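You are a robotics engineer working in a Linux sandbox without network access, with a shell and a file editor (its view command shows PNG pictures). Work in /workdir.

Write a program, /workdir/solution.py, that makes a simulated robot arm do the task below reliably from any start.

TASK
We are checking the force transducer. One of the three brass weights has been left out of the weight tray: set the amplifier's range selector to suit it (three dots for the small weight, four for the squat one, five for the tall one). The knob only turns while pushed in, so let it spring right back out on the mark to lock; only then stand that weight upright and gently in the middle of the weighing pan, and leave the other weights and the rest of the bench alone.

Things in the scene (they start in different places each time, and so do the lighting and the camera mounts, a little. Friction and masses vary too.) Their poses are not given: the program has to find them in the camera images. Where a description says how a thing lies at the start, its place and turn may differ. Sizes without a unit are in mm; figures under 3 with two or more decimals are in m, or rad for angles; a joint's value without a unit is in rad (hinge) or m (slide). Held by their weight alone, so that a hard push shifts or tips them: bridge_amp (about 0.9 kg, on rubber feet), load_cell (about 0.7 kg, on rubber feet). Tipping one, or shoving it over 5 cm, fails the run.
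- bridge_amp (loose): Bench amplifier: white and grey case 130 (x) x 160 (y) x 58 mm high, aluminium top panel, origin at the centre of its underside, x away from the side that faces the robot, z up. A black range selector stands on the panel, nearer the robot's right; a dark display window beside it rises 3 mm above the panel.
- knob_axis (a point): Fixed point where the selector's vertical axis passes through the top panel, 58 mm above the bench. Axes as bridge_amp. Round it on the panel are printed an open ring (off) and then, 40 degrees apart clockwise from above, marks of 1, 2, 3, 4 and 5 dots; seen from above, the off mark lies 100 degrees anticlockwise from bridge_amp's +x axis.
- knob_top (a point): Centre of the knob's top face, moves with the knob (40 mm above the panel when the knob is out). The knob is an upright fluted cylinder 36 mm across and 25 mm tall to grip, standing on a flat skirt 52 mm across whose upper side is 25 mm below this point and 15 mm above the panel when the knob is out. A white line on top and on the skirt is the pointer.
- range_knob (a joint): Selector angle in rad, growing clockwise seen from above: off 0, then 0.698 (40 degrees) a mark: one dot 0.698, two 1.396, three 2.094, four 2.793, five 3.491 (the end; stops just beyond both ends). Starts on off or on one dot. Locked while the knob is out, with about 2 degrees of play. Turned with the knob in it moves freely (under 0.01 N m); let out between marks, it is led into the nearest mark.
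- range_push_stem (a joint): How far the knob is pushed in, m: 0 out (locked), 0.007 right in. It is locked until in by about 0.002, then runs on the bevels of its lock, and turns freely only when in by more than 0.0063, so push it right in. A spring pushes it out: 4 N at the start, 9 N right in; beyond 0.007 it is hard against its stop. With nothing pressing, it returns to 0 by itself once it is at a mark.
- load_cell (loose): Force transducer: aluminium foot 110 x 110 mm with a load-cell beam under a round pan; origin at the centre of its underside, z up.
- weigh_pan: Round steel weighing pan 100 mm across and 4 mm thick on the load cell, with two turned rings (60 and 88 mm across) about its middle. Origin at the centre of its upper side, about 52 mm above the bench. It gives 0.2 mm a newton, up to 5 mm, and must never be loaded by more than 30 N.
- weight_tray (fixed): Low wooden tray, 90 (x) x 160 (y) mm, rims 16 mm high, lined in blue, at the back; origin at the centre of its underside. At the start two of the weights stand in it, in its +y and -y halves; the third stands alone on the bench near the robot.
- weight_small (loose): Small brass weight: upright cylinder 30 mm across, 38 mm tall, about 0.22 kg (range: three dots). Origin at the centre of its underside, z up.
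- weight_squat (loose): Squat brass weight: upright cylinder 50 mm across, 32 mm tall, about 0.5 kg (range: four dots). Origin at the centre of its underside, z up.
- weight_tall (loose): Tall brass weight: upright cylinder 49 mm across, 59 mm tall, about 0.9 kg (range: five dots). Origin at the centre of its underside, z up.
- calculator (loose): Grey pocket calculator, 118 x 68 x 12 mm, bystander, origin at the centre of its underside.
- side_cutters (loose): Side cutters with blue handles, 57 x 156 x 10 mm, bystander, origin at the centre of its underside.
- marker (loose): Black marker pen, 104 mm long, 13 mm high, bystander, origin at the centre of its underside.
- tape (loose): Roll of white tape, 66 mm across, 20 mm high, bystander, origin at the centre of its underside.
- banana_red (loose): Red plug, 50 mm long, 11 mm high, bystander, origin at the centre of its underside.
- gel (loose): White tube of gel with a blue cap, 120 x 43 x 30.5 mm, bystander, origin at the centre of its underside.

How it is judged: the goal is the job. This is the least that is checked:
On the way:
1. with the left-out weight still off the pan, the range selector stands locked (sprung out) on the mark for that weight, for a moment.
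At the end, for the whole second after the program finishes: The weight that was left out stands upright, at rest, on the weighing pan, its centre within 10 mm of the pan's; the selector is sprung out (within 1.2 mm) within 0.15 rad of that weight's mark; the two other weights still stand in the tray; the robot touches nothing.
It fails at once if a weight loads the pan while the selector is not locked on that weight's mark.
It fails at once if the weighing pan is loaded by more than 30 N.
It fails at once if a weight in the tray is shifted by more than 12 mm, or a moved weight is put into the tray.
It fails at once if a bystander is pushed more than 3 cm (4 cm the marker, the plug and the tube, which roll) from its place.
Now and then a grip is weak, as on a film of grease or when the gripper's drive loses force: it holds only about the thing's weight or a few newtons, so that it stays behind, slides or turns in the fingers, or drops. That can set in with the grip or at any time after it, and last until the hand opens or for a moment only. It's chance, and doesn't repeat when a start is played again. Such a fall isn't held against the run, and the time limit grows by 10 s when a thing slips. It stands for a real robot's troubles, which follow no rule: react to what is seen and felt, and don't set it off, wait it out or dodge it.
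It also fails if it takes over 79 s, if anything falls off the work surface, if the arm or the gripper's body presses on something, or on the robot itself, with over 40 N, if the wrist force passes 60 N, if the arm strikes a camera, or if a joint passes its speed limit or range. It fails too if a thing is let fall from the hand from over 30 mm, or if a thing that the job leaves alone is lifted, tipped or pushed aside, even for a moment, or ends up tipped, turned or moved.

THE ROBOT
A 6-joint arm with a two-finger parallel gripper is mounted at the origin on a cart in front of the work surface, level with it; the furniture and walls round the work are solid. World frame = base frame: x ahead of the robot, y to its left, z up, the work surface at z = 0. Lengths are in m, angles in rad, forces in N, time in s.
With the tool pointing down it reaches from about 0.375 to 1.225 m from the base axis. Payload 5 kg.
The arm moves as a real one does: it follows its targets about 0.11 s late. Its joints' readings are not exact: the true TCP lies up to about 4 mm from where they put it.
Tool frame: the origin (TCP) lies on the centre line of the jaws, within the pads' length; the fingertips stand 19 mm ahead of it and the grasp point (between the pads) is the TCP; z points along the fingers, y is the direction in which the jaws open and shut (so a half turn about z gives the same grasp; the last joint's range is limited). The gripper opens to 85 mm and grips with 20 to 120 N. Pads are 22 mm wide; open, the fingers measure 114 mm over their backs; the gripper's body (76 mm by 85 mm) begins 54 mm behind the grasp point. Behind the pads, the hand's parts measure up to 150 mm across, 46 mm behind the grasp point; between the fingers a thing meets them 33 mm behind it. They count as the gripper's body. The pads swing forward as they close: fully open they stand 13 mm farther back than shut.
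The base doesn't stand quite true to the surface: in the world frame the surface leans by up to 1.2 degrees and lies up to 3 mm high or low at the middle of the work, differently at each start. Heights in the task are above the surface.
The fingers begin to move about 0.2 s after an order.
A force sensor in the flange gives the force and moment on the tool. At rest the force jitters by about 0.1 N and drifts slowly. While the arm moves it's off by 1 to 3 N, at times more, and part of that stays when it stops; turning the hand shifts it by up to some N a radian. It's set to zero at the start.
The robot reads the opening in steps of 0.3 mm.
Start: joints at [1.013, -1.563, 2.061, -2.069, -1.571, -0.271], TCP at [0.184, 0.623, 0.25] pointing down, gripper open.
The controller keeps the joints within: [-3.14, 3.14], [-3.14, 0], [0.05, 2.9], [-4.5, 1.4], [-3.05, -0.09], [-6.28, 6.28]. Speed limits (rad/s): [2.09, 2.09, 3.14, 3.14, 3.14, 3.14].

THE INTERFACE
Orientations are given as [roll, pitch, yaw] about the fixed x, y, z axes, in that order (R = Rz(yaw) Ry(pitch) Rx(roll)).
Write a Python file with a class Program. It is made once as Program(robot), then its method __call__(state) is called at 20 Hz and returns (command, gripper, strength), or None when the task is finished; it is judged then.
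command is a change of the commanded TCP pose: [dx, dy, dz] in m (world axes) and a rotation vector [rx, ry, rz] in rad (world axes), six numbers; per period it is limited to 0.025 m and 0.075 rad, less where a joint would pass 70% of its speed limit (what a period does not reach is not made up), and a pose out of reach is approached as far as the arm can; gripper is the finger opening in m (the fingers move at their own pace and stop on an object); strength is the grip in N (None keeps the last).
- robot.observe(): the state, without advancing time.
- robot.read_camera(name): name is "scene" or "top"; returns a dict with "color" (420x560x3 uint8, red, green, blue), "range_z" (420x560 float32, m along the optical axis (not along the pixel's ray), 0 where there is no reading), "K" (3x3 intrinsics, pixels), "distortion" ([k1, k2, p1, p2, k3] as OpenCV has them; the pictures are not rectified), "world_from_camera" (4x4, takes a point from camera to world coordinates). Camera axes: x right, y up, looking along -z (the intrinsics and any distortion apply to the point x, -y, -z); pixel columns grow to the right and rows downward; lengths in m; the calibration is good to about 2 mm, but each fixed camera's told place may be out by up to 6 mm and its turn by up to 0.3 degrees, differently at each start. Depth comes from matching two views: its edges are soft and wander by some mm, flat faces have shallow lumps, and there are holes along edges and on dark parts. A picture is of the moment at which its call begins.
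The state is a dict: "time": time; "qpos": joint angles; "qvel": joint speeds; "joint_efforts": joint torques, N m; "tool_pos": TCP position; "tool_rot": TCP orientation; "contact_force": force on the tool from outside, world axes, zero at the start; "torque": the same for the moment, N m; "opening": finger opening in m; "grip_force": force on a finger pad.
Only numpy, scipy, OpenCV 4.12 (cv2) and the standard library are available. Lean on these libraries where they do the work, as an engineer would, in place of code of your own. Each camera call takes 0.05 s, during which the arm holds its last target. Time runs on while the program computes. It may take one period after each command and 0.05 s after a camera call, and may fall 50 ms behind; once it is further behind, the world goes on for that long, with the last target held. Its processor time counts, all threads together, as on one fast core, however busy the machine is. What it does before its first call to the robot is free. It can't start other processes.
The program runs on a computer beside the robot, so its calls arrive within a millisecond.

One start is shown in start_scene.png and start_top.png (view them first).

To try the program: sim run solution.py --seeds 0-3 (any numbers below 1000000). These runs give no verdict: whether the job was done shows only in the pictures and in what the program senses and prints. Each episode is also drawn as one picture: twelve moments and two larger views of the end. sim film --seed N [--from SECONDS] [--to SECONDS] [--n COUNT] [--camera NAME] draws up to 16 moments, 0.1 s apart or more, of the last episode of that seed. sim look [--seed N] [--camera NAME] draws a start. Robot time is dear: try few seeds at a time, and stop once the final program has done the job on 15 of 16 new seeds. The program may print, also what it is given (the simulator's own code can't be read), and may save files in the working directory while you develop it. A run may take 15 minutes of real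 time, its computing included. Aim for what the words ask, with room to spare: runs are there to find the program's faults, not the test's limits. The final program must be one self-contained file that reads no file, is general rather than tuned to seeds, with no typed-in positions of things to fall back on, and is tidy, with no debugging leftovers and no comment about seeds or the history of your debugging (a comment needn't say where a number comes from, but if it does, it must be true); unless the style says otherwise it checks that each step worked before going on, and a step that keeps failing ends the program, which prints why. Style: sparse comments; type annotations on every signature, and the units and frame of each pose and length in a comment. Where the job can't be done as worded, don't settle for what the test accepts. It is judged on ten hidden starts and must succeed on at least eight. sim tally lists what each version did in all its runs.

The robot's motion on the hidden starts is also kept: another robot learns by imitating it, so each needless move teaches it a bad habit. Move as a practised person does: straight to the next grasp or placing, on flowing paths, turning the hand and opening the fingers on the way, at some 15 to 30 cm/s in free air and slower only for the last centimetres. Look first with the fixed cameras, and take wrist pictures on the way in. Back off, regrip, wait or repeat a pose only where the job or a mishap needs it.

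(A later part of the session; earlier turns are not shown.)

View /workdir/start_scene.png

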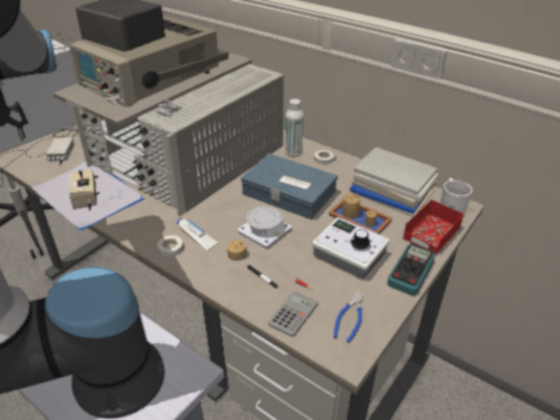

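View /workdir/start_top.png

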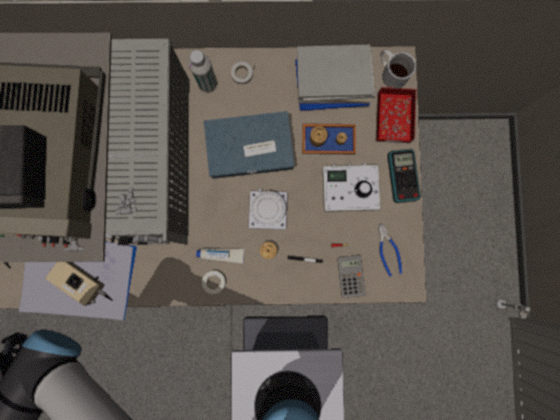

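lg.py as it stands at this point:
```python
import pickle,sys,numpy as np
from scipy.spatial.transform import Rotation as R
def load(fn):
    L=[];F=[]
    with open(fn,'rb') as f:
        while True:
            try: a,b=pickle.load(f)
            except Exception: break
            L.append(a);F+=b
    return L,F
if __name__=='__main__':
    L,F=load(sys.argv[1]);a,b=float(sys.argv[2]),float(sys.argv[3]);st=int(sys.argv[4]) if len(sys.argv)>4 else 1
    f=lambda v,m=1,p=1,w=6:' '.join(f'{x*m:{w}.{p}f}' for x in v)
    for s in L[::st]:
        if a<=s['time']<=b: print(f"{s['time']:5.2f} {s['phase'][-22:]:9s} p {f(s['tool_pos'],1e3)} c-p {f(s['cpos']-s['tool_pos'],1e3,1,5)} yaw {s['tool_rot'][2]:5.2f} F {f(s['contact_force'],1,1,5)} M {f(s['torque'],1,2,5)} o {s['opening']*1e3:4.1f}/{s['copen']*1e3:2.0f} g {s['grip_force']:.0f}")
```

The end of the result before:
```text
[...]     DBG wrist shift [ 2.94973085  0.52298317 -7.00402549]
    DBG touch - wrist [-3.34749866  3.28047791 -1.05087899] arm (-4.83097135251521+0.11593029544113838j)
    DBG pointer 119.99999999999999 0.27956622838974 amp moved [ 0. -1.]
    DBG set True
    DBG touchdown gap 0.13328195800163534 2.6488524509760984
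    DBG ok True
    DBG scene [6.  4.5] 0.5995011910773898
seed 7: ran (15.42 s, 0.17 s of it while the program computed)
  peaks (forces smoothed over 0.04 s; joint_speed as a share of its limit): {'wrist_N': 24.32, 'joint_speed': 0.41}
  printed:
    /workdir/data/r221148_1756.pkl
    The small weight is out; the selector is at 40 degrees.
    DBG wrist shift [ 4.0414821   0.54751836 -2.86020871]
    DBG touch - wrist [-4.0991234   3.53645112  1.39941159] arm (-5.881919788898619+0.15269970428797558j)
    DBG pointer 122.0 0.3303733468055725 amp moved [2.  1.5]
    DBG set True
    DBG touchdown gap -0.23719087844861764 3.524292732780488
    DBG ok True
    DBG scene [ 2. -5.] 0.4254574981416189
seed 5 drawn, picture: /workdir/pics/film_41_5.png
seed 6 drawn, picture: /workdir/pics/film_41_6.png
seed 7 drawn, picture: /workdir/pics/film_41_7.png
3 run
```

```bash
cd /workdir; python3 lg.py data/r221148_1753.pkl 3.6 10|cut -c1-160; echo; python3 lg.py data/r221148_1756.pkl 4.4 9.2
```

View /workdir/pics/film_41_7.png

```text
 3.60 t_range/reach_knob/fly p  535.6 -126.4  184.5 c-p  11.9 -22.1 -28.2 yaw  0.44 F   2.4  -0.0   0.2 M -0.14 -0.25 -0.08 o 54.1/54 g 0
 3.65 t_range/reach_knob/fly p  540.2 -134.9  175.7 c-p   9.3 -16.8 -28.9 yaw  0.44 F   3.7   0.4  -1.2 M -0.18 -0.28 -0.06 o 54.1/54 g 0
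 3.70 t_range/reach_knob/fly p  544.0 -141.8  166.5 c-p   6.5 -11.5 -29.3 yaw  0.44 F   4.7  -0.3   0.2 M -0.18 -0.27 -0.06 o 54.1/54 g 0
 3.75 t_range/reach_knob/fly p  546.9 -146.9  157.2 c-p   3.8  -6.6 -29.8 yaw  0.44 F   4.6  -2.4   0.2 M -0.19 -0.25 -0.04 o 54.1/54 g 0
 3.80 t_range/reach_knob/fly p  548.9 -150.4  147.6 c-p   1.8  -3.0 -29.0 yaw  0.44 F   4.5  -2.2   0.0 M -0.18 -0.27 -0.05 o 54.1/54 g 0
 3.85 t_range/reach_knob/fly p  549.9 -152.2  137.9 c-p   0.7  -1.0 -26.3 yaw  0.44 F   4.0  -2.6  -1.2 M -0.13 -0.22 -0.05 o 54.1/54 g 0
 3.90 t_range/reach_knob/fly p  550.4 -153.0  128.6 c-p   0.3  -0.2 -22.2 yaw  0.44 F   4.1  -0.1  -2.0 M -0.08 -0.22 -0.07 o 54.1/54 g 0
 3.95 t_range/reach_knob/fly p  550.5 -153.2  120.2 c-p   0.1   0.1 -17.1 yaw  0.44 F   2.8  -0.5  -0.0 M -0.06 -0.19 -0.04 o 54.1/54 g 0
 4.00 t_range/reach_knob/fly p  550.5 -153.2  113.3 c-p   0.1   0.1 -12.3 yaw  0.44 F   4.8  -0.2  -0.9 M -0.07 -0.22 -0.05 o 54.1/54 g 0
 4.05 set_range/push_knob p  550.5 -153.1  108.0 c-p   0.2   0.0  -8.0 yaw  0.44 F   4.5  -1.1   0.2 M -0.03 -0.21 -0.06 o 54.1/52 g 0
 4.10 set_range/push_knob p  550.5 -153.0  104.3 c-p   0.2  -0.0  -5.4 yaw  0.44 F   3.1  -0.6   0.0 M -0.04 -0.20 -0.06 o 54.1/50 g 0
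 4.15 set_range/push_knob p  550.5 -153.0  101.9 c-p   0.2  -0.1  -3.9 yaw  0.44 F   3.3  -1.1  -0.3 M -0.04 -0.22 -0.05 o 54.1/48 g 0
 4.20 set_range/push_knob p  550.6 -153.0  100.3 c-p   0.1  -0.1  -3.3 yaw  0.44 F   3.3  -0.8   0.4 M -0.05 -0.20 -0.04 o 54.1/46 g 0
 4.25 set_range/push_knob p  550.6 -153.0   99.1 c-p   0.1  -0.0  -3.1 yaw  0.44 F   3.7  -0.1   0.7 M -0.06 -0.22 -0.05 o 54.1/44 g 0
 4.30 set_range/push_knob p  550.7 -153.0   98.1 c-p   0.0   0.0  -3.1 yaw  0.44 F   2.9  -0.7   0.9 M -0.04 -0.20 -0.04 o 52.0/42 g 0
 4.35 set_range/push_knob p  550.7 -153.0   97.1 c-p   0.0   0.0  -3.1 yaw  0.44 F   3.9  -0.4   0.9 M -0.04 -0.20 -0.06 o 50.0/41 g 0
 4.40 set_range/push_knob p  550.7 -153.0   96.1 c-p   0.0   0.0  -3.1 yaw  0.44 F   4.3  -0.6   1.0 M -0.04 -0.20 -0.06 o 48.1/41 g 0
 4.45 set_range/push_knob p  550.7 -153.0   95.1 c-p   0.0   0.1  -3.1 yaw  0.44 F   4.0   0.1   1.1 M -0.03 -0.20 -0.06 o 46.0/41 g 0
 4.50 set_range/push_knob p  550.7 -153.0   94.1 c-p  -0.0   0.1  -3.1 yaw  0.44 F   3.7  -0.2   0.6 M -0.02 -0.20 -0.07 o 44.1/41 g 0
 4.55 set_range/push_knob p  550.7 -153.0   93.1 c-p  -0.0   0.1  -3.1 yaw  0.44 F   3.4  -0.9   0.7 M -0.05 -0.20 -0.05 o 42.2/41 g 0
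 4.60 set_range/push_knob p  550.7 -152.8   92.1 c-p  -0.0   0.0  -3.1 yaw  0.44 F   1.8   2.6   4.8 M  0.95  0.38 -0.04 o 41.1/41 g 2
 4.65 set_range/push_knob p  550.7 -152.8   91.1 c-p  -0.1   0.1  -3.1 yaw  0.44 F   2.6   2.5   3.8 M  0.88  0.23 -0.05 o 41.1/41 g 2
 4.70 set_range/push_knob p  550.7 -152.7   90.1 c-p  -0.1   0.1  -3.1 yaw  0.44 F   2.3   1.8   4.1 M  0.79  0.18 -0.05 o 41.1/41 g 2
 4.75 set_range/push_knob p  550.6 -152.7   89.1 c-p  -0.1   0.2  -2.4 yaw  0.44 F   2.5   2.0   3.3 M  0.64  0.10 -0.05 o 41.1/41 g 1
 4.80 set_range/push_knob p  550.6 -152.6   88.1 c-p  -0.2   0.3  -1.8 yaw  0.44 F   2.8   0.9   1.3 M  0.41 -0.01 -0.05 o 41.1/41 g 1
 4.85 set_range/push_knob p  550.6 -152.5   87.3 c-p  -0.1   0.3  -1.4 yaw  0.44 F   3.1   0.1   0.5 M  0.08 -0.16 -0.05 o 41.1/41 g 0
 4.90 set_range/push_knob p  550.5 -152.4   86.8 c-p  -0.1   0.2  -1.2 yaw  0.44 F   2.7   0.0   4.0 M  0.13  0.08 -0.03 o 41.1/41 g 2
 4.95 set_range/push_knob p  550.6 -152.4   86.5 c-p  -0.2   0.2  -1.2 yaw  0.44 F   2.2   0.1   4.3 M  0.09  0.16 -0.03 o 41.1/41 g 2
 5.00 set_range/push_knob p  550.6 -152.4   86.1 c-p  -0.2   0.2  -1.2 yaw  0.44 F   2.2  -0.4   4.6 M  0.07  0.17 -0.02 o 41.1/41 g 2
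 5.05 set_range/push_knob p  550.6 -152.4   85.8 c-p  -0.2   0.2  -1.3 yaw  0.44 F   2.1  -0.5   4.6 M  0.07  0.18 -0.04 o 41.1/41 g 2
 5.10 set_range/push_knob p  550.6 -152.3   85.5 c-p  -0.2   0.2  -1.3 yaw  0.44 F   2.7   0.3   4.9 M  0.07  0.14 -0.04 o 41.1/41 g 2
 5.15 set_range/push_knob p  550.6 -152.3   85.1 c-p  -0.3   0.2  -1.3 yaw  0.44 F   2.7   0.1   5.8 M  0.10  0.13 -0.04 o 41.1/41 g 2
 5.20 set_range/push_knob p  550.5 -152.3   84.8 c-p  -0.3   0.2  -1.3 yaw  0.44 F   2.5  -0.2   5.6 M  0.13  0.09 -0.04 o 41.1/41 g 2
 5.25 set_range/push_knob p  550.5 -152.3   84.5 c-p  -0.3   0.2  -1.3 yaw  0.44 F   2.8  -0.2   6.0 M  0.14  0.08 -0.05 o 41.1/41 g 3
 5.30 set_range/push_knob p  550.5 -152.3   84.1 c-p  -0.3   0.2  -1.3 yaw  0.44 F   3.4  -0.4   5.6 M  0.15  0.06 -0.05 o 41.1/41 g 3
 5.35 set_range/push_knob p  550.5 -152.3   83.8 c-p  -0.3   0.2  -1.4 yaw  0.44 F   3.1  -0.2   6.1 M  0.15  0.05 -0.05 o 41.1/41 g 3
 5.40 set_range/push_knob p  550.5 -152.3   83.5 c-p  -0.3   0.2  -1.4 yaw  0.44 F   2.9  -0.4   5.6 M  0.17  0.04 -0.06 o 41.1/41 g 3
 5.45 set_range/push_knob p  550.5 -152.3   83.1 c-p  -0.3   0.2  -1.4 yaw  0.44 F   3.3  -0.5   6.1 M  0.16  0.04 -0.04 o 41.1/41 g 3
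 5.50 set_range/push_knob p  550.5 -152.3   82.8 c-p  -0.3   0.3  -1.4 yaw  0.44 F   3.3  -0.4   6.7 M  0.16  0.04 -0.04 o 41.1/41 g 3
 5.55 set_range/push_knob p  550.5 -152.3   82.5 c-p  -0.4   0.3  -1.4 yaw  0.44 F   3.6  -0.7   6.3 M  0.16  0.04 -0.04 o 41.1/41 g 3
 5.60 set_range/push_knob p  550.5 -152.3   82.1 c-p  -0.4   0.3  -1.4 yaw  0.44 F   3.5  -0.8   6.8 M  0.14  0.04 -0.04 o 41.1/41 g 3
 5.65 set_range/push_knob p  550.5 -152.2   81.8 c-p  -0.4   0.3  -1.4 yaw  0.44 F   2.6  -0.7   6.7 M  0.15  0.05 -0.04 o 41.1/41 g 3
 5.70 set_range/push_knob p  550.5 -152.2   81.5 c-p  -0.4   0.3  -1.5 yaw  0.44 F   3.4  -1.0   7.3 M  0.15  0.05 -0.04 o 41.1/41 g 4
 5.75 set_range/push_knob p  550.5 -152.2   81.1 c-p  -0.4   0.3  -1.5 yaw  0.44 F   3.4  -0.5   7.8 M  0.16  0.05 -0.04 o 41.1/41 g 4
 5.80 set_range/push_knob p  550.5 -152.2   80.8 c-p  -0.4   0.3  -1.5 yaw  0.44 F   3.2  -0.9   8.4 M  0.16  0.06 -0.04 o 41.1/41 g 4
 5.85 set_range/push_knob p  550.5 -152.2   80.4 c-p  -0.4   0.3  -1.5 yaw  0.44 F   3.3  -1.1   8.9 M  0.16  0.06 -0.03 o 41.1/41 g 4
 5.90 set_range/push_knob p  550.5 -152.2   80.1 c-p  -0.5   0.3  -1.5 yaw  0.44 F   3.0  -0.9   8.6 M  0.18  0.07 -0.04 o 41.1/41 g 4
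 5.95 set_range/push_knob p  550.5 -152.2   79.8 c-p  -0.5   0.3  -1.5 yaw  0.44 F   2.8  -0.7   8.8 M  0.19  0.07 -0.04 o 41.1/41 g 4
 6.00 set_range/push_knob p  550.5 -152.2   79.5 c-p  -0.5   0.3  -0.3 yaw  0.44 F   0.3   0.8  17.2 M  0.78  0.87 -0.03 o 41.1/ 0 g 8
 6.05 set_range/push_knob p  550.6 -152.2   79.4 c-p  -0.7   0.5  -0.2 yaw  0.44 F  -2.0   2.8  22.8 M  1.30  1.71 -0.02 o 41.1/ 0 g 11
 6.10 set_range/push_knob p  550.6 -152.2   79.5 c-p  -0.8   0.5  -0.3 yaw  0.44 F  -1.0   1.9  17.4 M  0.91  1.21 -0.03 o 41.1/ 0 g 9
 6.15 set_range/push_knob p  550.5 -152.1   79.6 c-p  -0.7   0.5  -0.5 yaw  0.44 F   2.7  -0.3  10.9 M  0.29  0.17 -0.04 o 41.1/ 0 g 6
 6.20 set_range/push_knob p  550.4 -152.1   79.7 c-p  -0.7   0.4  -0.6 yaw  0.44 F   3.6  -1.6   8.5 M -0.09 -0.22 -0.07 o 41.1/ 0 g 4
 6.25 set_range/push_knob p  550.2 -151.5   79.7 c-p  -0.7   0.3  -0.4 yaw  0.44 F  -8.8  22.0  43.8 M  7.06  3.63  0.02 o 36.2/ 0 g 23
 6.30 set_range/push_knob p  550.2 -151.2   79.9 c-p  -1.0   0.5  -0.3 yaw  0.44 F  -8.2  17.9  37.0 M  5.94  3.34  0.01 o 35.6/ 0 g 21
 6.35 set_range/push_knob p  550.1 -151.0   80.0 c-p  -1.1   0.7  -0.3 yaw  0.44 F  -4.6  13.8  30.8 M  4.75  2.43 -0.01 o 35.6/ 0 g 21
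 6.40 set_range/turn_knob p  550.0 -150.9   80.1 c-p  -1.1   0.8  -0.4 yaw  0.44 F  -0.7   9.5  22.7 M  3.24  1.20 -0.03 o 35.6/ 0 g 21
 6.45 set_range/turn_knob p  549.8 -150.7   80.2 c-p  -1.0   0.7  -0.5 yaw  0.44 F   3.3   4.5  14.9 M  1.83  0.02 -0.05 o 35.4/ 0 g 20
 6.50 set_range/turn_knob p  549.8 -150.6   80.3 c-p  -0.8   0.7  -0.7 yaw  0.43 F   6.9   1.1   9.5 M  0.74 -0.88 -0.06 o 35.4/ 0 g 20
 6.55 set_range/turn_knob p  549.7 -150.5   80.4 c-p  -0.7   0.6  -0.8 yaw  0.42 F   7.0  -1.0   8.3 M  0.14 -1.14 -0.05 o 35.4/ 0 g 19
 6.60 set_range/turn_knob p  549.7 -150.4   80.4 c-p  -0.7   0.6  -0.9 yaw  0.41 F   6.9  -1.6   8.0 M -0.14 -1.06 -0.06 o 35.4/ 0 g 19
 6.65 set_range/turn_knob p  549.7 -150.4   80.4 c-p  -0.7   0.7  -1.0 yaw  0.40 F   7.4  -2.4   8.5 M -0.35 -0.94 -0.04 o 35.4/ 0 g 19
 6.70 set_range/turn_knob p  549.8 -150.4   80.3 c-p  -0.7   0.8  -1.0 yaw  0.38 F   6.0  -2.6  10.2 M -0.50 -0.79 -0.05 o 35.4/ 0 g 20
 6.75 set_range/turn_knob p  549.8 -150.4   80.3 c-p  -0.7   0.9  -1.0 yaw  0.35 F   5.1  -4.8  11.2 M -0.57 -0.45 -0.06 o 35.4/ 0 g 20
 6.80 set_range/turn_knob p  549.9 -150.4   80.3 c-p  -0.6   0.9  -1.0 yaw  0.32 F   3.5  -4.7  11.9 M -0.80 -0.17 -0.06 o 35.4/ 0 g 21
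 6.85 set_range/turn_knob p  549.9 -150.3   80.3 c-p  -0.6   0.8  -1.0 yaw  0.28 F   4.0  -4.4  12.0 M -1.03  0.12 -0.07 o 35.4/ 0 g 21
 6.90 set_range/turn_knob p  549.9 -150.3   80.2 c-p  -0.6   0.7  -1.0 yaw  0.24 F   2.0  -5.4  13.1 M -1.17  0.48 -0.06 o 35.4/ 0 g 21
 6.95 set_range/turn_knob p  550.0 -150.4   80.2 c-p  -0.6   0.6  -1.0 yaw  0.19 F   1.4  -4.8  14.6 M -1.10  0.82 -0.09 o 35.4/ 0 g 22
 7.00 set_range/turn_knob p  550.1 -150.4   80.2 c-p  -0.7   0.4  -1.0 yaw  0.13 F   0.8  -5.0  17.1 M -0.94  1.14 -0.08 o 35.4/ 0 g 22
 7.05 set_range/turn_knob p  550.1 -150.5   80.2 c-p  -0.8   0.3  -0.9 yaw  0.07 F  -0.4  -4.6  18.7 M -0.71  1.34 -0.09 o 35.4/ 0 g 23
 7.10 set_range/turn_knob p  550.1 -150.6   80.2 c-p  -0.9   0.2  -0.9 yaw  0.01 F  -1.1  -4.2  19.1 M -0.45  1.35 -0.11 o 35.4/ 0 g 23
 7.15 set_range/turn_knob p  550.1 -150.7   80.2 c-p  -1.0   0.2  -0.8 yaw -0.06 F  -1.2  -2.5  19.4 M -0.07  1.16 -0.10 o 35.4/ 0 g 23
 7.20 set_range/turn_knob p  550.0 -150.8   80.2 c-p  -1.1   0.1  -0.8 yaw -0.12 F   0.3  -0.6  19.0 M  0.34  0.81 -0.12 o 35.4/ 0 g 23
 7.25 set_range/turn_knob p  550.0 -150.9   80.2 c-p  -1.1   0.1  -0.8 yaw -0.18 F   3.4  -1.7  18.7 M  0.65  0.33 -0.13 o 35.4/ 0 g 22
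 7.30 set_range/turn_knob p  549.9 -151.0   80.2 c-p  -1.1   0.2  -0.8 yaw -0.25 F   4.7  -0.3  16.5 M  0.88 -0.17 -0.14 o 35.4/ 0 g 22
 7.35 set_range/turn_knob p  549.8 -151.0   80.2 c-p  -1.1   0.2  -0.8 yaw -0.31 F   6.8   0.4  15.1 M  0.99 -0.65 -0.16 o 35.4/ 0 g 21
 7.40 set_range/turn_knob p  549.8 -151.1   80.3 c-p  -1.1   0.2  -0.9 yaw -0.38 F   8.5  -1.8  14.3 M  1.03 -1.04 -0.18 o 35.4/ 0 g 21
 7.45 set_range/turn_knob p  549.7 -151.1   80.3 c-p  -1.1   0.3  -0.9 yaw -0.44 F   8.7  -1.1  12.9 M  1.02 -1.27 -0.18 o 35.4/ 0 g 21
 7.50 set_range/turn_knob p  549.7 -151.2   80.3 c-p  -1.0   0.3  -0.9 yaw -0.50 F  10.9  -0.7  12.9 M  0.97 -1.42 -0.22 o 35.4/ 0 g 21
 7.55 set_range/turn_knob p  549.7 -151.2   80.3 c-p  -1.0   0.4  -1.0 yaw -0.57 F   8.0  -1.2  13.0 M  0.87 -1.38 -0.22 o 35.4/ 0 g 21
 7.60 set_range/turn_knob p  549.7 -151.2   80.2 c-p  -1.0   0.4  -1.0 yaw -0.63 F   8.8  -1.8  12.6 M  0.77 -1.25 -0.23 o 35.4/ 0 g 21
 7.65 set_range/turn_knob p  549.7 -151.2   80.2 c-p  -1.0   0.5  -1.0 yaw -0.70 F   8.3  -2.2  13.8 M  0.64 -1.07 -0.25 o 35.4/ 0 g 21
 7.70 set_range/turn_knob p  549.7 -151.2   80.2 c-p  -1.0   0.5  -1.0 yaw -0.76 F   7.6  -3.5  14.4 M  0.53 -0.85 -0.24 o 35.4/ 0 g 21
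 7.75 set_range/turn_knob p  549.7 -151.2   80.2 c-p  -1.0   0.5  -1.0 yaw -0.83 F   6.8  -2.4  14.8 M  0.48 -0.63 -0.26 o 35.4/ 0 g 21
 7.80 set_range/turn_knob p  549.7 -151.2   80.2 c-p  -1.0   0.5  -1.0 yaw -0.89 F   6.1  -3.2  16.8 M  0.39 -0.43 -0.26 o 35.4/ 0 g 22
 7.85 set_range/turn_knob p  549.7 -151.2   80.2 c-p  -1.0   0.6  -1.0 yaw -0.95 F   5.6  -5.2  15.6 M  0.23 -0.27 -0.27 o 35.4/ 0 g 22
 7.90 set_range/turn_knob p  549.7 -151.2   80.2 c-p  -1.0   0.6  -1.0 yaw -1.02 F   6.2  -4.2  16.5 M  0.10 -0.15 -0.27 o 35.4/ 0 g 22
 7.95 set_range/turn_knob p  549.6 -151.2   80.2 c-p  -1.0   0.6  -1.0 yaw -1.08 F   5.2  -5.2  15.8 M -0.03 -0.07 -0.28 o 35.4/ 0 g 22
 8.00 set_range/turn_knob p  549.6 -151.2   80.2 c-p  -1.0   0.6  -1.0 yaw -1.15 F   5.3  -5.6  15.3 M -0.19 -0.03 -0.30 o 35.4/ 0 g 22
 8.05 set_range/turn_knob p  549.6 -151.2   80.2 c-p  -1.0   0.6  -1.0 yaw -1.21 F   5.7  -6.1  15.6 M -0.28 -0.01 -0.31 o 35.4/ 0 g 22
 8.10 set_range/turn_knob p  549.5 -151.2   80.2 c-p  -1.0   0.6  -1.0 yaw -1.28 F   4.1  -6.8  15.8 M -0.33  0.03 -0.29 o 35.4/ 0 g 22
 8.15 set_range/turn_knob p  549.5 -151.2   80.2 c-p  -1.0   0.6  -1.0 yaw -1.34 F   4.2  -8.4  15.9 M -0.39  0.01 -0.32 o 35.4/ 0 g 22
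 8.20 set_range/turn_knob p  549.4 -151.2   80.2 c-p  -1.0   0.6  -1.0 yaw -1.40 F   3.3  -7.5  15.2 M -0.46  0.05 -0.33 o 35.4/ 0 g 22
 8.25 set_range/turn_knob p  549.4 -151.3   80.2 c-p  -1.1   0.6  -1.0 yaw -1.47 F   4.1  -6.6  15.7 M -0.50  0.04 -0.32 o 35.4/ 0 g 22
 8.30 set_range/turn_knob p  549.4 -151.3   80.2 c-p  -1.1   0.6  -1.0 yaw -1.53 F   3.8  -7.5  16.3 M -0.52  0.03 -0.33 o 35.4/ 0 g 21
 8.35 set_range/turn_knob p  549.3 -151.3   80.2 c-p  -1.1   0.6  -1.0 yaw -1.60 F   4.1  -8.0  15.5 M -0.51  0.01 -0.34 o 35.4/ 0 g 22
 8.40 set_range/turn_knob p  549.3 -151.3   80.2 c-p  -1.1   0.6  -1.0 yaw -1.66 F   3.6  -7.8  14.3 M -0.41 -0.04 -0.33 o 35.4/ 0 g 22
 8.45 set_range/turn_knob p  549.2 -151.3   80.2 c-p  -1.1   0.6  -1.0 yaw -1.73 F   4.0  -7.4  15.2 M -0.33 -0.06 -0.33 o 35.4/ 0 g 22
 8.50 set_range/turn_knob p  549.2 -151.3   80.2 c-p  -1.1   0.6  -1.0 yaw -1.79 F   2.9  -7.4  15.9 M -0.26 -0.09 -0.34 o 35.4/ 0 g 22
 8.55 set_range/turn_knob p  549.1 -151.3   80.2 c-p  -1.1   0.6  -1.0 yaw -1.85 F   3.9  -6.2  15.6 M -0.16 -0.09 -0.33 o 35.4/ 0 g 22
 8.60 set_range/turn_knob p  549.1 -151.3   80.2 c-p  -1.1   0.6  -1.0 yaw -1.92 F   3.0  -5.8  16.7 M -0.12 -0.10 -0.34 o 35.4/ 0 g 22
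 8.65 set_range/turn_knob p  549.1 -151.3   80.2 c-p  -1.1   0.6  -1.0 yaw -1.98 F   3.8  -6.6  15.7 M -0.07 -0.14 -0.34 o 35.4/ 0 g 22
 8.70 set_range/turn_knob p  549.0 -151.2   80.2 c-p  -1.1   0.6  -1.0 yaw -2.04 F   4.4  -8.0  15.4 M -0.05 -0.17 -0.34 o 35.4/ 0 g 22
 8.75 set_range/turn_knob p  549.0 -151.2   80.2 c-p  -1.1   0.6  -1.0 yaw -2.10 F   4.1  -7.5  15.8 M -0.02 -0.17 -0.34 o 35.4/ 0 g 22
 8.80 set_range/turn_knob p  549.0 -151.2   80.2 c-p  -1.0   0.6  -1.0 yaw -2.15 F   3.4  -6.4  15.8 M -0.00 -0.20 -0.33 o 35.4/ 0 g 22
 8.85 set_range/turn_knob p  549.0 -151.2   80.2 c-p  -1.0   0.6  -1.0 yaw -2.20 F   2.7  -7.7  15.9 M -0.01 -0.21 -0.34 o 35.4/ 0 g 22
 8.90 set_range/turn_knob p  548.9 -151.2   80.2 c-p  -1.0   0.6  -1.0 yaw -2.24 F   2.8  -7.2  15.8 M -0.01 -0.22 -0.33 o 35.4/ 0 g 22
 8.95 set_range/turn_knob p  548.9 -151.2   80.2 c-p  -1.0   0.6  -1.0 yaw -2.27 F   2.0  -6.5  16.0 M  0.01 -0.21 -0.33 o 35.4/ 0 g 22
 9.00 set_range/turn_knob p  548.9 -151.2   80.2 c-p  -1.0   0.6  -1.0 yaw -2.30 F   2.0  -7.5  15.5 M  0.02 -0.22 -0.33 o 35.4/ 0 g 22
 9.05 set_range/turn_knob p  548.9 -151.1   80.2 c-p  -1.0   0.6  -1.0 yaw -2.31 F   2.0  -7.1  15.6 M  0.03 -0.23 -0.32 o 35.4/ 0 g 22
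 9.10 set_range/turn_knob p  548.9 -151.1   80.2 c-p  -1.0   0.6  -1.0 yaw -2.33 F   1.1  -7.3  15.8 M  0.04 -0.23 -0.31 o 35.4/ 0 g 22
< truncated lines 112-114 >
...set_range/wait p  548.9 -151.1   80.2 c-p  -1.0   0.5  -1.0 yaw -2.35 F   2.1  -7.0  15.8 M  0.03 -0.24 -0.31 o 35.4/43 g 22
 9.30 set_range/wait p  548.9 -151.1   80.2 c-p  -1.0   0.5  -1.0 yaw -2.35 F   2.1  -7.2  16.0 M  0.04 -0.24 -0.32 o 35.4/43 g 22
 9.35 set_range p  548.9 -151.1   80.2 c-p  -1.0   0.5   0.3 yaw -2.36 F   2.3  -7.0  16.1 M  0.04 -0.25 -0.32 o 35.4/43 g 22
 9.40 set_range p  548.9 -151.1   80.2 c-p  -1.0   0.5   1.6 yaw -2.36 F   3.0  -7.3  13.5 M -0.04 -0.47 -0.32 o 35.4/43 g 22
 9.45 set_range p  548.9 -151.2   80.7 c-p  -0.9   0.6   2.4 yaw -2.36 F   5.2 -12.8   7.0 M -1.72 -1.37 -0.34 o 41.3/43 g 4
 9.50 set_range p  548.9 -151.3   81.6 c-p  -1.0   0.7   2.8 yaw -2.36 F   5.8 -13.5   6.0 M -1.75 -1.46 -0.36 o 43.0/43 g 3
 9.55 set_range p  548.9 -151.4   82.7 c-p  -1.0   0.7   3.0 yaw -2.36 F   5.3 -12.3   5.1 M -1.62 -1.30 -0.35 o 43.0/43 g 3
 9.60 set_range p  548.8 -151.3   83.8 c-p  -0.9   0.7   3.2 yaw -2.36 F   5.1 -12.5   5.3 M -1.48 -1.13 -0.35 o 43.0/43 g 2
 9.65 reach_weight/fly p  548.7 -151.2   85.0 c-p  -0.8   0.5   3.7 yaw -2.36 F   4.4 -11.7   4.2 M -1.34 -0.90 -0.33 o 43.0/43 g 2
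 9.70 reach_weight/fly p  548.5 -151.2   86.2 c-p  -0.6   0.4   4.2 yaw -2.36 F   3.5 -10.4   3.0 M -1.14 -0.68 -0.33 o 43.0/43 g 2
 9.75 reach_weight/fly p  548.3 -151.0   87.4 c-p  -0.4   0.2   7.2 yaw -2.36 F   0.7  -8.6  -0.8 M -0.49 -0.02 -0.33 o 43.0/43 g 0
 9.80 reach_weight/fly p  548.0 -150.8   88.8 c-p  -0.1  -0.1  11.7 yaw -2.36 F   0.9  -8.7  -1.1 M -0.49 -0.03 -0.32 o 43.0/43 g 0
 9.85 reach_weight/fly p  547.8 -150.7   91.3 c-p   0.1  -0.3  16.6 yaw -2.36 F   0.7  -8.5  -0.8 M -0.51 -0.03 -0.32 o 43.0/72 g 0
 9.90 reach_weight/fly p  547.7 -150.7   95.3 c-p   0.2  -0.4  19.6 yaw -2.36 F   0.4  -7.2  -1.2 M -0.51 -0.02 -0.33 o 43.0/72 g 0
 9.95 reach_weight/fly p  547.7 -150.8  100.9 c-p   0.2  -0.4  19.3 yaw -2.36 F  -0.1  -8.0  -1.3 M -0.50 -0.02 -0.32 o 43.0/72 g 0
10.00 reach_weight/fly p  547.8 -151.0  107.4 c-p   0.1  -0.3  16.3 yaw -2.36 F  -0.1  -8.1   0.4 M -0.52 -0.03 -0.33 o 43.0/72 g 0

 4.42 set_range/push_knob p  620.5 -165.6   97.4 c-p   0.1   0.0  -3.1 yaw  2.18 F  -2.2   1.5   0.5 M  0.03  0.09 -0.01 o 54.1/44 g 0
 4.47 set_range/push_knob p  620.6 -165.6   96.4 c-p   0.1   0.0  -3.1 yaw  2.18 F  -2.0   2.0   0.0 M  0.04  0.08 -0.02 o 52.0/42 g 0
 4.53 set_range/push_knob p  620.6 -165.6   95.4 c-p   0.1   0.0  -3.1 yaw  2.18 F  -2.7   1.9   0.3 M  0.03  0.08 -0.02 o 50.0/41 g 0
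 4.58 set_range/push_knob p  620.7 -165.6   94.4 c-p   0.1   0.1  -3.1 yaw  2.18 F  -2.7   2.4   0.8 M  0.03  0.10 -0.02 o 48.1/41 g 0
 4.62 set_range/push_knob p  620.7 -165.6   93.4 c-p   0.0   0.1  -3.1 yaw  2.18 F  -3.2   2.2   0.7 M  0.04  0.09 -0.01 o 46.0/41 g 0
 4.67 set_range/push_knob p  620.7 -165.6   92.4 c-p   0.0   0.1  -3.1 yaw  2.18 F  -2.9   2.0   0.6 M  0.04  0.09 -0.01 o 44.1/41 g 0
 4.72 set_range/push_knob p  620.7 -165.7   91.4 c-p  -0.0   0.1  -3.1 yaw  2.18 F  -7.8  -1.6   5.1 M -0.99  1.66  0.01 o 42.2/41 g 3
 4.78 set_range/push_knob p  620.7 -165.8   90.5 c-p  -0.1   0.2  -3.2 yaw  2.18 F  -7.1  -0.7   5.1 M -0.78  1.33  0.01 o 41.1/41 g 2
 4.83 set_range/push_knob p  620.7 -165.8   89.5 c-p  -0.2   0.2  -3.2 yaw  2.18 F  -7.5  -0.6   5.3 M -0.74  1.38  0.01 o 41.1/41 g 2
 4.88 set_range/push_knob p  620.6 -165.9   88.6 c-p  -0.2   0.2  -2.6 yaw  2.18 F  -6.6  -0.9   4.6 M -0.76  1.13  0.01 o 41.1/41 g 2
 4.92 set_range/push_knob p  620.6 -165.9   87.6 c-p  -0.2   0.2  -2.0 yaw  2.18 F  -5.9  -0.9   5.6 M -0.70  1.07  0.01 o 41.1/41 g 3
 4.97 set_range/push_knob p  620.6 -166.0   86.9 c-p  -0.3   0.2  -1.6 yaw  2.18 F  -5.3  -0.2   6.0 M -0.56  0.95  0.00 o 41.1/41 g 3
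 5.03 set_range/push_knob p  620.5 -166.0   86.4 c-p  -0.3   0.2  -1.5 yaw  2.18 F  -4.9   0.4   6.5 M -0.41  0.89 -0.00 o 41.1/41 g 3
 5.08 set_range/push_knob p  620.5 -166.0   86.0 c-p  -0.3   0.2  -1.4 yaw  2.18 F  -4.8   1.2   6.8 M -0.31  0.80 -0.00 o 41.1/41 g 3
 5.12 set_range/push_knob p  620.5 -166.0   85.6 c-p  -0.3   0.2  -1.4 yaw  2.18 F  -4.5   1.3   7.2 M -0.21  0.72 -0.01 o 41.1/41 g 3
 5.17 set_range/push_knob p  620.5 -166.1   85.3 c-p  -0.4   0.2  -1.4 yaw  2.18 F  -4.2   1.0   7.1 M -0.10  0.64 -0.00 o 41.1/41 g 3
 5.22 set_range/push_knob p  620.5 -166.1   85.0 c-p  -0.4   0.2  -1.4 yaw  2.18 F  -4.2   1.9   7.3 M -0.02  0.57 -0.01 o 41.1/41 g 3
 5.28 set_range/push_knob p  620.4 -166.1   84.6 c-p  -0.4   0.2  -1.5 yaw  2.18 F  -3.8   1.7   7.4 M  0.04  0.51 -0.01 o 41.1/41 g 3
 5.33 set_range/push_knob p  620.4 -166.1   84.3 c-p  -0.4   0.2  -1.5 yaw  2.18 F  -4.4   2.1   7.5 M  0.09  0.45 -0.01 o 41.1/41 g 4
 5.38 set_range/push_knob p  620.4 -166.1   84.0 c-p  -0.4   0.3  -1.5 yaw  2.18 F  -4.0   1.8   7.9 M  0.13  0.43 -0.01 o 41.1/41 g 4
 5.42 set_range/push_knob p  620.4 -166.1   83.7 c-p  -0.4   0.3  -1.5 yaw  2.18 F  -3.8   2.5   7.9 M  0.15  0.40 -0.01 o 41.1/41 g 4
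 5.47 set_range/push_knob p  620.4 -166.1   83.3 c-p  -0.4   0.3  -1.6 yaw  2.18 F  -3.4   2.7   8.2 M  0.16  0.39 -0.01 o 41.1/41 g 4
 5.53 set_range/push_knob p  620.4 -166.1   83.0 c-p  -0.5   0.3  -1.6 yaw  2.18 F  -3.5   2.6   8.6 M  0.17  0.38 -0.02 o 41.1/41 g 4
 5.58 set_range/push_knob p  620.4 -166.1   82.7 c-p  -0.5   0.3  -1.6 yaw  2.18 F  -3.8   2.7   8.7 M  0.18  0.37 -0.01 o 41.1/41 g 4
 5.62 set_range/push_knob p  620.4 -166.1   82.3 c-p  -0.5   0.3  -0.4 yaw  2.18 F  -4.6   2.4  13.3 M  0.25  0.71 -0.01 o 41.1/ 0 g 7
 5.67 set_range/push_knob p  620.5 -166.1   82.2 c-p  -0.7   0.4  -0.2 yaw  2.18 F  -7.4   3.9  18.4 M  0.62  1.54  0.01 o 41.1/ 0 g 9
 5.72 set_range/push_knob p  620.5 -166.1   82.3 c-p  -0.7   0.4  -0.4 yaw  2.18 F  -6.0   3.6  13.6 M  0.52  1.05  0.00 o 41.1/ 0 g 7
 5.78 set_range/push_knob p  620.4 -166.0   82.5 c-p  -0.7   0.4  -0.5 yaw  2.18 F  -3.0   2.9   9.1 M  0.18  0.24 -0.01 o 41.1/ 0 g 5
 5.83 set_range/push_knob p  620.4 -166.0   82.5 c-p  -0.6   0.4  -0.7 yaw  2.18 F  -2.7   2.1   8.7 M  0.09  0.04 -0.01 o 41.1/ 0 g 5
 5.88 set_range/push_knob p  620.1 -166.5   82.7 c-p  -0.7   0.6  -0.7 yaw  2.18 F -18.3  -8.2  29.8 M -2.63  4.42  0.05 o 35.4/ 0 g 22
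 5.92 set_range/push_knob p  620.3 -166.6   82.9 c-p  -1.1   0.6  -0.9 yaw  2.18 F -11.0  -1.9  20.3 M -1.10  2.69  0.05 o 35.4/ 0 g 23
 5.97 set_range/push_knob p  620.2 -166.6   83.0 c-p  -1.1   0.6  -0.9 yaw  2.18 F  -8.7  -1.4  17.7 M -0.85  1.89  0.02 o 35.4/ 0 g 23
 6.03 set_range/turn_knob p  620.1 -166.6   83.0 c-p  -1.1   0.5  -0.9 yaw  2.18 F  -5.4  -0.3  15.3 M -0.65  1.03  0.01 o 35.4/ 0 g 22
 6.08 set_range/turn_knob p  620.0 -166.6   83.0 c-p  -1.0   0.5  -1.0 yaw  2.18 F  -3.3   0.0  13.2 M -0.48  0.37 -0.01 o 35.4/ 0 g 22
 6.12 set_range/turn_knob p  620.0 -166.7   83.0 c-p  -1.0   0.5  -1.0 yaw  2.18 F  -2.1   0.4  12.3 M -0.40  0.01 -0.01 o 35.4/ 0 g 22
 6.17 set_range/turn_knob p  619.9 -166.7   83.0 c-p  -0.9   0.5  -1.1 yaw  2.17 F  -2.1   1.0  12.1 M -0.34 -0.05 -0.02 o 35.4/ 0 g 22
 6.22 set_range/turn_knob p  619.9 -166.7   83.0 c-p  -0.9   0.5  -1.1 yaw  2.16 F  -2.8   0.8  13.2 M -0.32  0.12 -0.01 o 35.4/ 0 g 22
 6.28 set_range/turn_knob p  619.9 -166.8   83.0 c-p  -1.0   0.5  -1.1 yaw  2.15 F  -3.8   1.0  15.0 M -0.36  0.46  0.00 o 35.4/ 0 g 22
 6.33 set_range/turn_knob p  619.8 -166.8   83.0 c-p  -1.1   0.4  -1.0 yaw  2.13 F  -4.9   0.2  15.8 M -0.43  0.88  0.01 o 35.4/ 0 g 22
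 6.38 set_range/turn_knob p  619.7 -166.9   83.0 c-p  -1.3   0.3  -1.0 yaw  2.10 F  -6.2   0.1  16.2 M -0.49  1.23  0.03 o 35.4/ 0 g 23
 6.42 set_range/turn_knob p  619.6 -167.0   83.0 c-p  -1.6   0.1  -1.0 yaw  2.07 F  -6.2   0.4  17.2 M -0.46  1.39  0.02 o 35.4/ 0 g 23
 6.47 set_range/turn_knob p  619.4 -167.1   83.0 c-p  -1.8   0.0  -1.0 yaw  2.03 F  -6.1   1.0  17.6 M -0.32  1.31  0.03 o 35.4/ 0 g 23
 6.53 set_range/turn_knob p  619.1 -167.3   82.9 c-p  -2.1  -0.0  -0.9 yaw  1.98 F  -4.7   1.6  15.8 M -0.07  0.99  0.02 o 35.4/ 0 g 23
 6.58 set_range/turn_knob p  618.7 -167.4   83.0 c-p  -2.3  -0.0  -1.0 yaw  1.93 F  -2.7   2.0  14.9 M  0.19  0.49  0.02 o 35.4/ 0 g 22
 6.62 set_range/turn_knob p  618.3 -167.6   83.0 c-p  -2.4   0.0  -1.0 yaw  1.87 F   0.4   1.7  14.4 M  0.41 -0.16  0.00 o 35.4/ 0 g 22
 6.67 set_range/turn_knob p  617.9 -167.7   83.0 c-p  -2.5   0.1  -1.0 yaw  1.81 F   2.2   2.9  12.2 M  0.61 -0.78 -0.01 o 35.4/ 0 g 21
 6.72 set_range/turn_knob p  617.5 -167.8   83.0 c-p  -2.4   0.3  -1.1 yaw  1.75 F   2.9   3.0  10.3 M  0.70 -1.23 -0.02 o 35.4/ 0 g 21
 6.78 set_range/turn_knob p  617.1 -167.9   83.0 c-p  -2.4   0.4  -1.1 yaw  1.68 F   4.9   2.4  10.5 M  0.76 -1.58 -0.03 o 35.4/ 0 g 21
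 6.83 set_range/turn_knob p  616.7 -167.9   83.0 c-p  -2.3   0.5  -1.2 yaw  1.62 F   5.6   2.7   9.9 M  0.76 -1.72 -0.03 o 35.4/ 0 g 21
 6.88 set_range/turn_knob p  616.3 -167.9   83.0 c-p  -2.2   0.6  -1.2 yaw  1.55 F   6.3   2.4  10.5 M  0.74 -1.68 -0.02 o 35.4/ 0 g 21
 6.92 set_range/turn_knob p  615.9 -167.8   82.9 c-p  -2.1   0.8  -1.2 yaw  1.49 F   5.2   2.1  11.7 M  0.68 -1.47 -0.02 o 35.4/ 0 g 22
 6.97 set_range/turn_knob p  615.6 -167.8   82.9 c-p  -2.1   0.9  -1.2 yaw  1.42 F   3.8   2.0  14.7 M  0.62 -1.17 -0.01 o 35.4/ 0 g 22
 7.03 set_range/turn_knob p  615.3 -167.7   82.9 c-p  -2.0   1.0  -1.2 yaw  1.36 F   3.3   2.3  14.8 M  0.53 -0.80 -0.00 o 35.4/ 0 g 23
 7.08 set_range/turn_knob p  614.9 -167.6   82.9 c-p  -1.9   1.1  -1.2 yaw  1.30 F   2.2   1.2  15.2 M  0.40 -0.44  0.00 o 35.4/ 0 g 23
 7.12 set_range/turn_knob p  614.6 -167.4   82.8 c-p  -1.9   1.2  -1.1 yaw  1.23 F   0.7   0.8  15.7 M  0.29 -0.11  0.01 o 35.4/ 0 g 23
 7.17 set_range/turn_knob p  614.3 -167.2   82.8 c-p  -1.8   1.2  -1.1 yaw  1.17 F   0.6   0.2  16.9 M  0.21  0.16  0.02 o 35.4/ 0 g 24
 7.22 set_range/turn_knob p  614.0 -167.0   82.8 c-p  -1.7   1.2  -1.1 yaw  1.10 F  -0.3  -0.9  17.7 M  0.13  0.35  0.01 o 35.4/ 0 g 24
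 7.28 set_range/turn_knob p  613.8 -166.8   82.8 c-p  -1.6   1.2  -1.1 yaw  1.05 F   0.9  -0.6  17.7 M  0.09  0.44  0.01 o 35.4/ 0 g 24
 7.33 set_range/turn_knob p  613.5 -166.7   82.8 c-p  -1.5   1.2  -1.1 yaw  0.99 F  -0.0  -0.6  16.1 M -0.02  0.49  0.01 o 35.4/ 0 g 24
 7.38 set_range/turn_knob p  613.3 -166.5   82.8 c-p  -1.4   1.1  -1.1 yaw  0.95 F  -0.8  -1.9  16.4 M -0.17  0.52  0.01 o 35.4/ 0 g 24
 7.42 set_range/turn_knob p  613.1 -166.3   82.8 c-p  -1.3   1.1  -1.1 yaw  0.91 F  -0.3  -3.3  15.5 M -0.28  0.49 -0.01 o 35.4/ 0 g 24
 7.47 set_range/turn_knob p  613.0 -166.2   82.8 c-p  -1.2   1.0  -1.1 yaw  0.87 F  -0.1  -2.8  14.9 M -0.36  0.48 -0.01 o 35.4/ 0 g 24
 7.53 set_range/turn_knob p  612.8 -166.1   82.8 c-p  -1.1   0.9  -1.1 yaw  0.84 F  -0.3  -3.6  15.4 M -0.40  0.46 -0.00 o 35.4/ 0 g 24
 7.58 set_range/turn_knob p  612.8 -166.0   82.8 c-p  -1.1   0.8  -1.1 yaw  0.82 F  -0.0  -3.4  15.3 M -0.40  0.45 -0.01 o 35.4/ 0 g 24
 7.62 set_range/turn_knob p  612.7 -165.9   82.8 c-p  -1.0   0.7  -1.1 yaw  0.81 F   0.6  -3.0  15.0 M -0.37  0.43 -0.02 o 35.4/ 0 g 24
 7.67 set_range/turn_knob p  612.6 -165.9   82.8 c-p  -1.0   0.7  -1.1 yaw  0.80 F   0.9  -3.1  15.1 M -0.33  0.42 -0.02 o 35.4/ 0 g 24
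 7.72 set_range/wait p  612.6 -165.9   82.8 c-p  -0.9   0.7  -1.1 yaw  0.79 F   0.1  -3.1  14.9 M -0.29  0.38 -0.01 o 35.4/43 g 24
 7.78 set_range/wait p  612.6 -165.9   82.8 c-p  -0.9   0.7  -1.1 yaw  0.79 F   0.2  -3.3  15.6 M -0.27  0.36 -0.01 o 35.4/43 g 24
 7.83 set_range/wait p  612.6 -165.9   82.8 c-p  -0.9   0.7  -1.1 yaw  0.79 F   0.4  -2.8  15.1 M -0.28  0.36 -0.01 o 35.4/43 g 24
 7.88 set_range p  612.6 -165.9   82.8 c-p  -0.9   0.6   0.2 yaw  0.79 F   0.4  -3.3  15.7 M -0.29  0.36 -0.01 o 35.4/43 g 24
 7.92 set_range p  612.6 -165.9   82.9 c-p  -0.9   0.6   1.5 yaw  0.79 F   0.8  -3.5  13.5 M -0.39  0.14 -0.02 o 35.4/43 g 24
 7.97 set_range p  612.6 -165.9   83.3 c-p  -1.0   0.6   2.3 yaw  0.79 F   5.8  -6.1   7.9 M -1.10 -1.46 -0.09 o 41.3/43 g 4
 8.03 set_range p  612.6 -166.0   84.2 c-p  -1.0   0.7   2.8 yaw  0.79 F   5.8  -6.3   7.0 M -1.03 -1.33 -0.08 o 43.0/43 g 3
 8.07 set_range p  612.6 -165.9   85.3 c-p  -1.0   0.6   3.0 yaw  0.79 F   5.1  -5.3   5.8 M -1.00 -1.29 -0.07 o 43.0/43 g 3
 8.12 set_range p  612.5 -165.9   86.4 c-p  -0.9   0.6   3.1 yaw  0.79 F   4.2  -4.6   5.1 M -0.87 -1.07 -0.05 o 43.0/43 g 3
 8.18 reach_weight/fly p  612.3 -165.8   87.6 c-p  -0.8   0.5   3.7 yaw  0.79 F   2.9  -4.6   2.8 M -0.76 -0.74 -0.04 o 43.0/43 g 2
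 8.22 reach_weight/fly p  612.2 -165.8   88.8 c-p  -0.7   0.4   4.3 yaw  0.79 F   3.2  -4.2   2.6 M -0.66 -0.57 -0.03 o 43.0/43 g 2
 8.28 reach_weight/fly p  611.9 -165.6   90.0 c-p  -0.5   0.2   7.1 yaw  0.79 F   0.3  -2.2  -1.2 M -0.05  0.02 -0.01 o 43.0/43 g 0
 8.32 reach_weight/fly p  611.6 -165.4   91.4 c-p  -0.2  -0.1  11.6 yaw  0.79 F   0.3  -2.0  -1.5 M -0.06  0.03 -0.02 o 43.0/43 g 0
 8.38 reach_weight/fly p  611.4 -165.4   93.9 c-p  -0.1  -0.3  16.5 yaw  0.79 F   0.4  -2.0  -2.9 M -0.06  0.02 -0.01 o 43.0/52 g 0
 8.43 reach_weight/fly p  611.2 -165.4   97.8 c-p  -0.1  -0.4  19.9 yaw  0.79 F   0.1  -0.9  -1.7 M -0.06  0.03  0.00 o 43.0/52 g 0
 8.47 reach_weight/fly p  611.2 -165.5  103.4 c-p  -0.1  -0.4  20.0 yaw  0.79 F  -0.2  -1.1  -1.3 M -0.06  0.03 -0.01 o 43.0/52 g 0
 8.53 reach_weight/fly p  611.2 -165.6  110.0 c-p  -0.1  -0.3  17.4 yaw  0.79 F   0.1  -1.0  -0.2 M -0.06  0.00 -0.01 o 43.0/52 g 0
 8.57 reach_weight/fly p  611.2 -165.8  116.5 c-p  -0.3  -0.1  13.6 yaw  0.79 F   0.6  -1.4   0.7 M -0.07  0.02 -0.01 o 43.0/52 g 0
 8.62 reach_weight/fly p  611.3 -166.0  122.0 c-p  -1.3   1.2   9.4 yaw  0.79 F   0.7  -1.3   1.2 M -0.07  0.02  0.00 o 49.0/52 g 0
 8.68 reach_weight/fly p  611.2 -166.0  126.2 c-p  -3.5   4.0   5.9 yaw  0.79 F   0.7  -1.9   0.4 M -0.10 -0.02 -0.00 o 52.0/52 g 0
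 8.72 reach_weight/fly p  610.8 -165.5  129.0 c-p  -6.3   7.6   3.1 yaw  0.79 F   1.6  -2.7   0.4 M -0.16 -0.05 -0.02 o 52.0/52 g 0
 8.78 reach_weight/fly p  609.6 -164.1  130.7 c-p  -9.4  11.7   0.8 yaw  0.79 F   1.1  -3.4   0.6 M -0.19 -0.07 -0.01 o 52.0/52 g 0
 8.82 reach_weight/fly p  607.3 -161.4  131.6 c-p -12.5  15.7  -1.2 yaw  0.79 F   1.8  -2.7  -0.1 M -0.18 -0.07 -0.01 o 52.0/52 g 0
 8.88 reach_weight/fly p  604.1 -157.3  131.7 c-p -15.5  19.6  -3.1 yaw  0.79 F   2.2  -3.8   0.9 M -0.19 -0.08 -0.02 o 52.0/52 g 0
 8.93 reach_weight/fly p  599.9 -152.0  131.2 c-p -18.6  23.5  -5.0 yaw  0.79 F   0.7  -3.4   0.0 M -0.18 -0.07 -0.02 o 52.0/52 g 0
 8.97 reach_weight/fly p  594.8 -145.4  130.2 c-p -21.6  27.4  -7.0 yaw  0.79 F   2.2  -2.3   0.8 M -0.18 -0.07 -0.01 o 52.0/52 g 0
 9.03 reach_weight/fly p  588.6 -137.5  128.4 c-p -24.2  30.7  -8.8 yaw  0.79 F   1.7  -2.5  -0.1 M -0.17 -0.07 -0.01 o 52.0/52 g 0
 9.07 reach_weight/fly p  581.5 -128.4  126.1 c-p -25.8  32.7 -10.4 yaw  0.79 F   1.4  -1.7   0.9 M -0.15 -0.07 -0.01 o 52.0/52 g 0
 9.12 reach_weight/fly p  573.6 -118.2  123.2 c-p -26.6  33.6 -11.6 yaw  0.79 F   1.7  -3.5  -1.5 M -0.12 -0.02 -0.02 o 52.0/52 g 0
 9.18 reach_weight/fly p  565.2 -107.5  119.7 c-p -26.8  33.9 -12.6 yaw  0.79 F   2.5  -2.5  -1.0 M -0.08 -0.01 -0.01 o 52.0/52 g 0
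```

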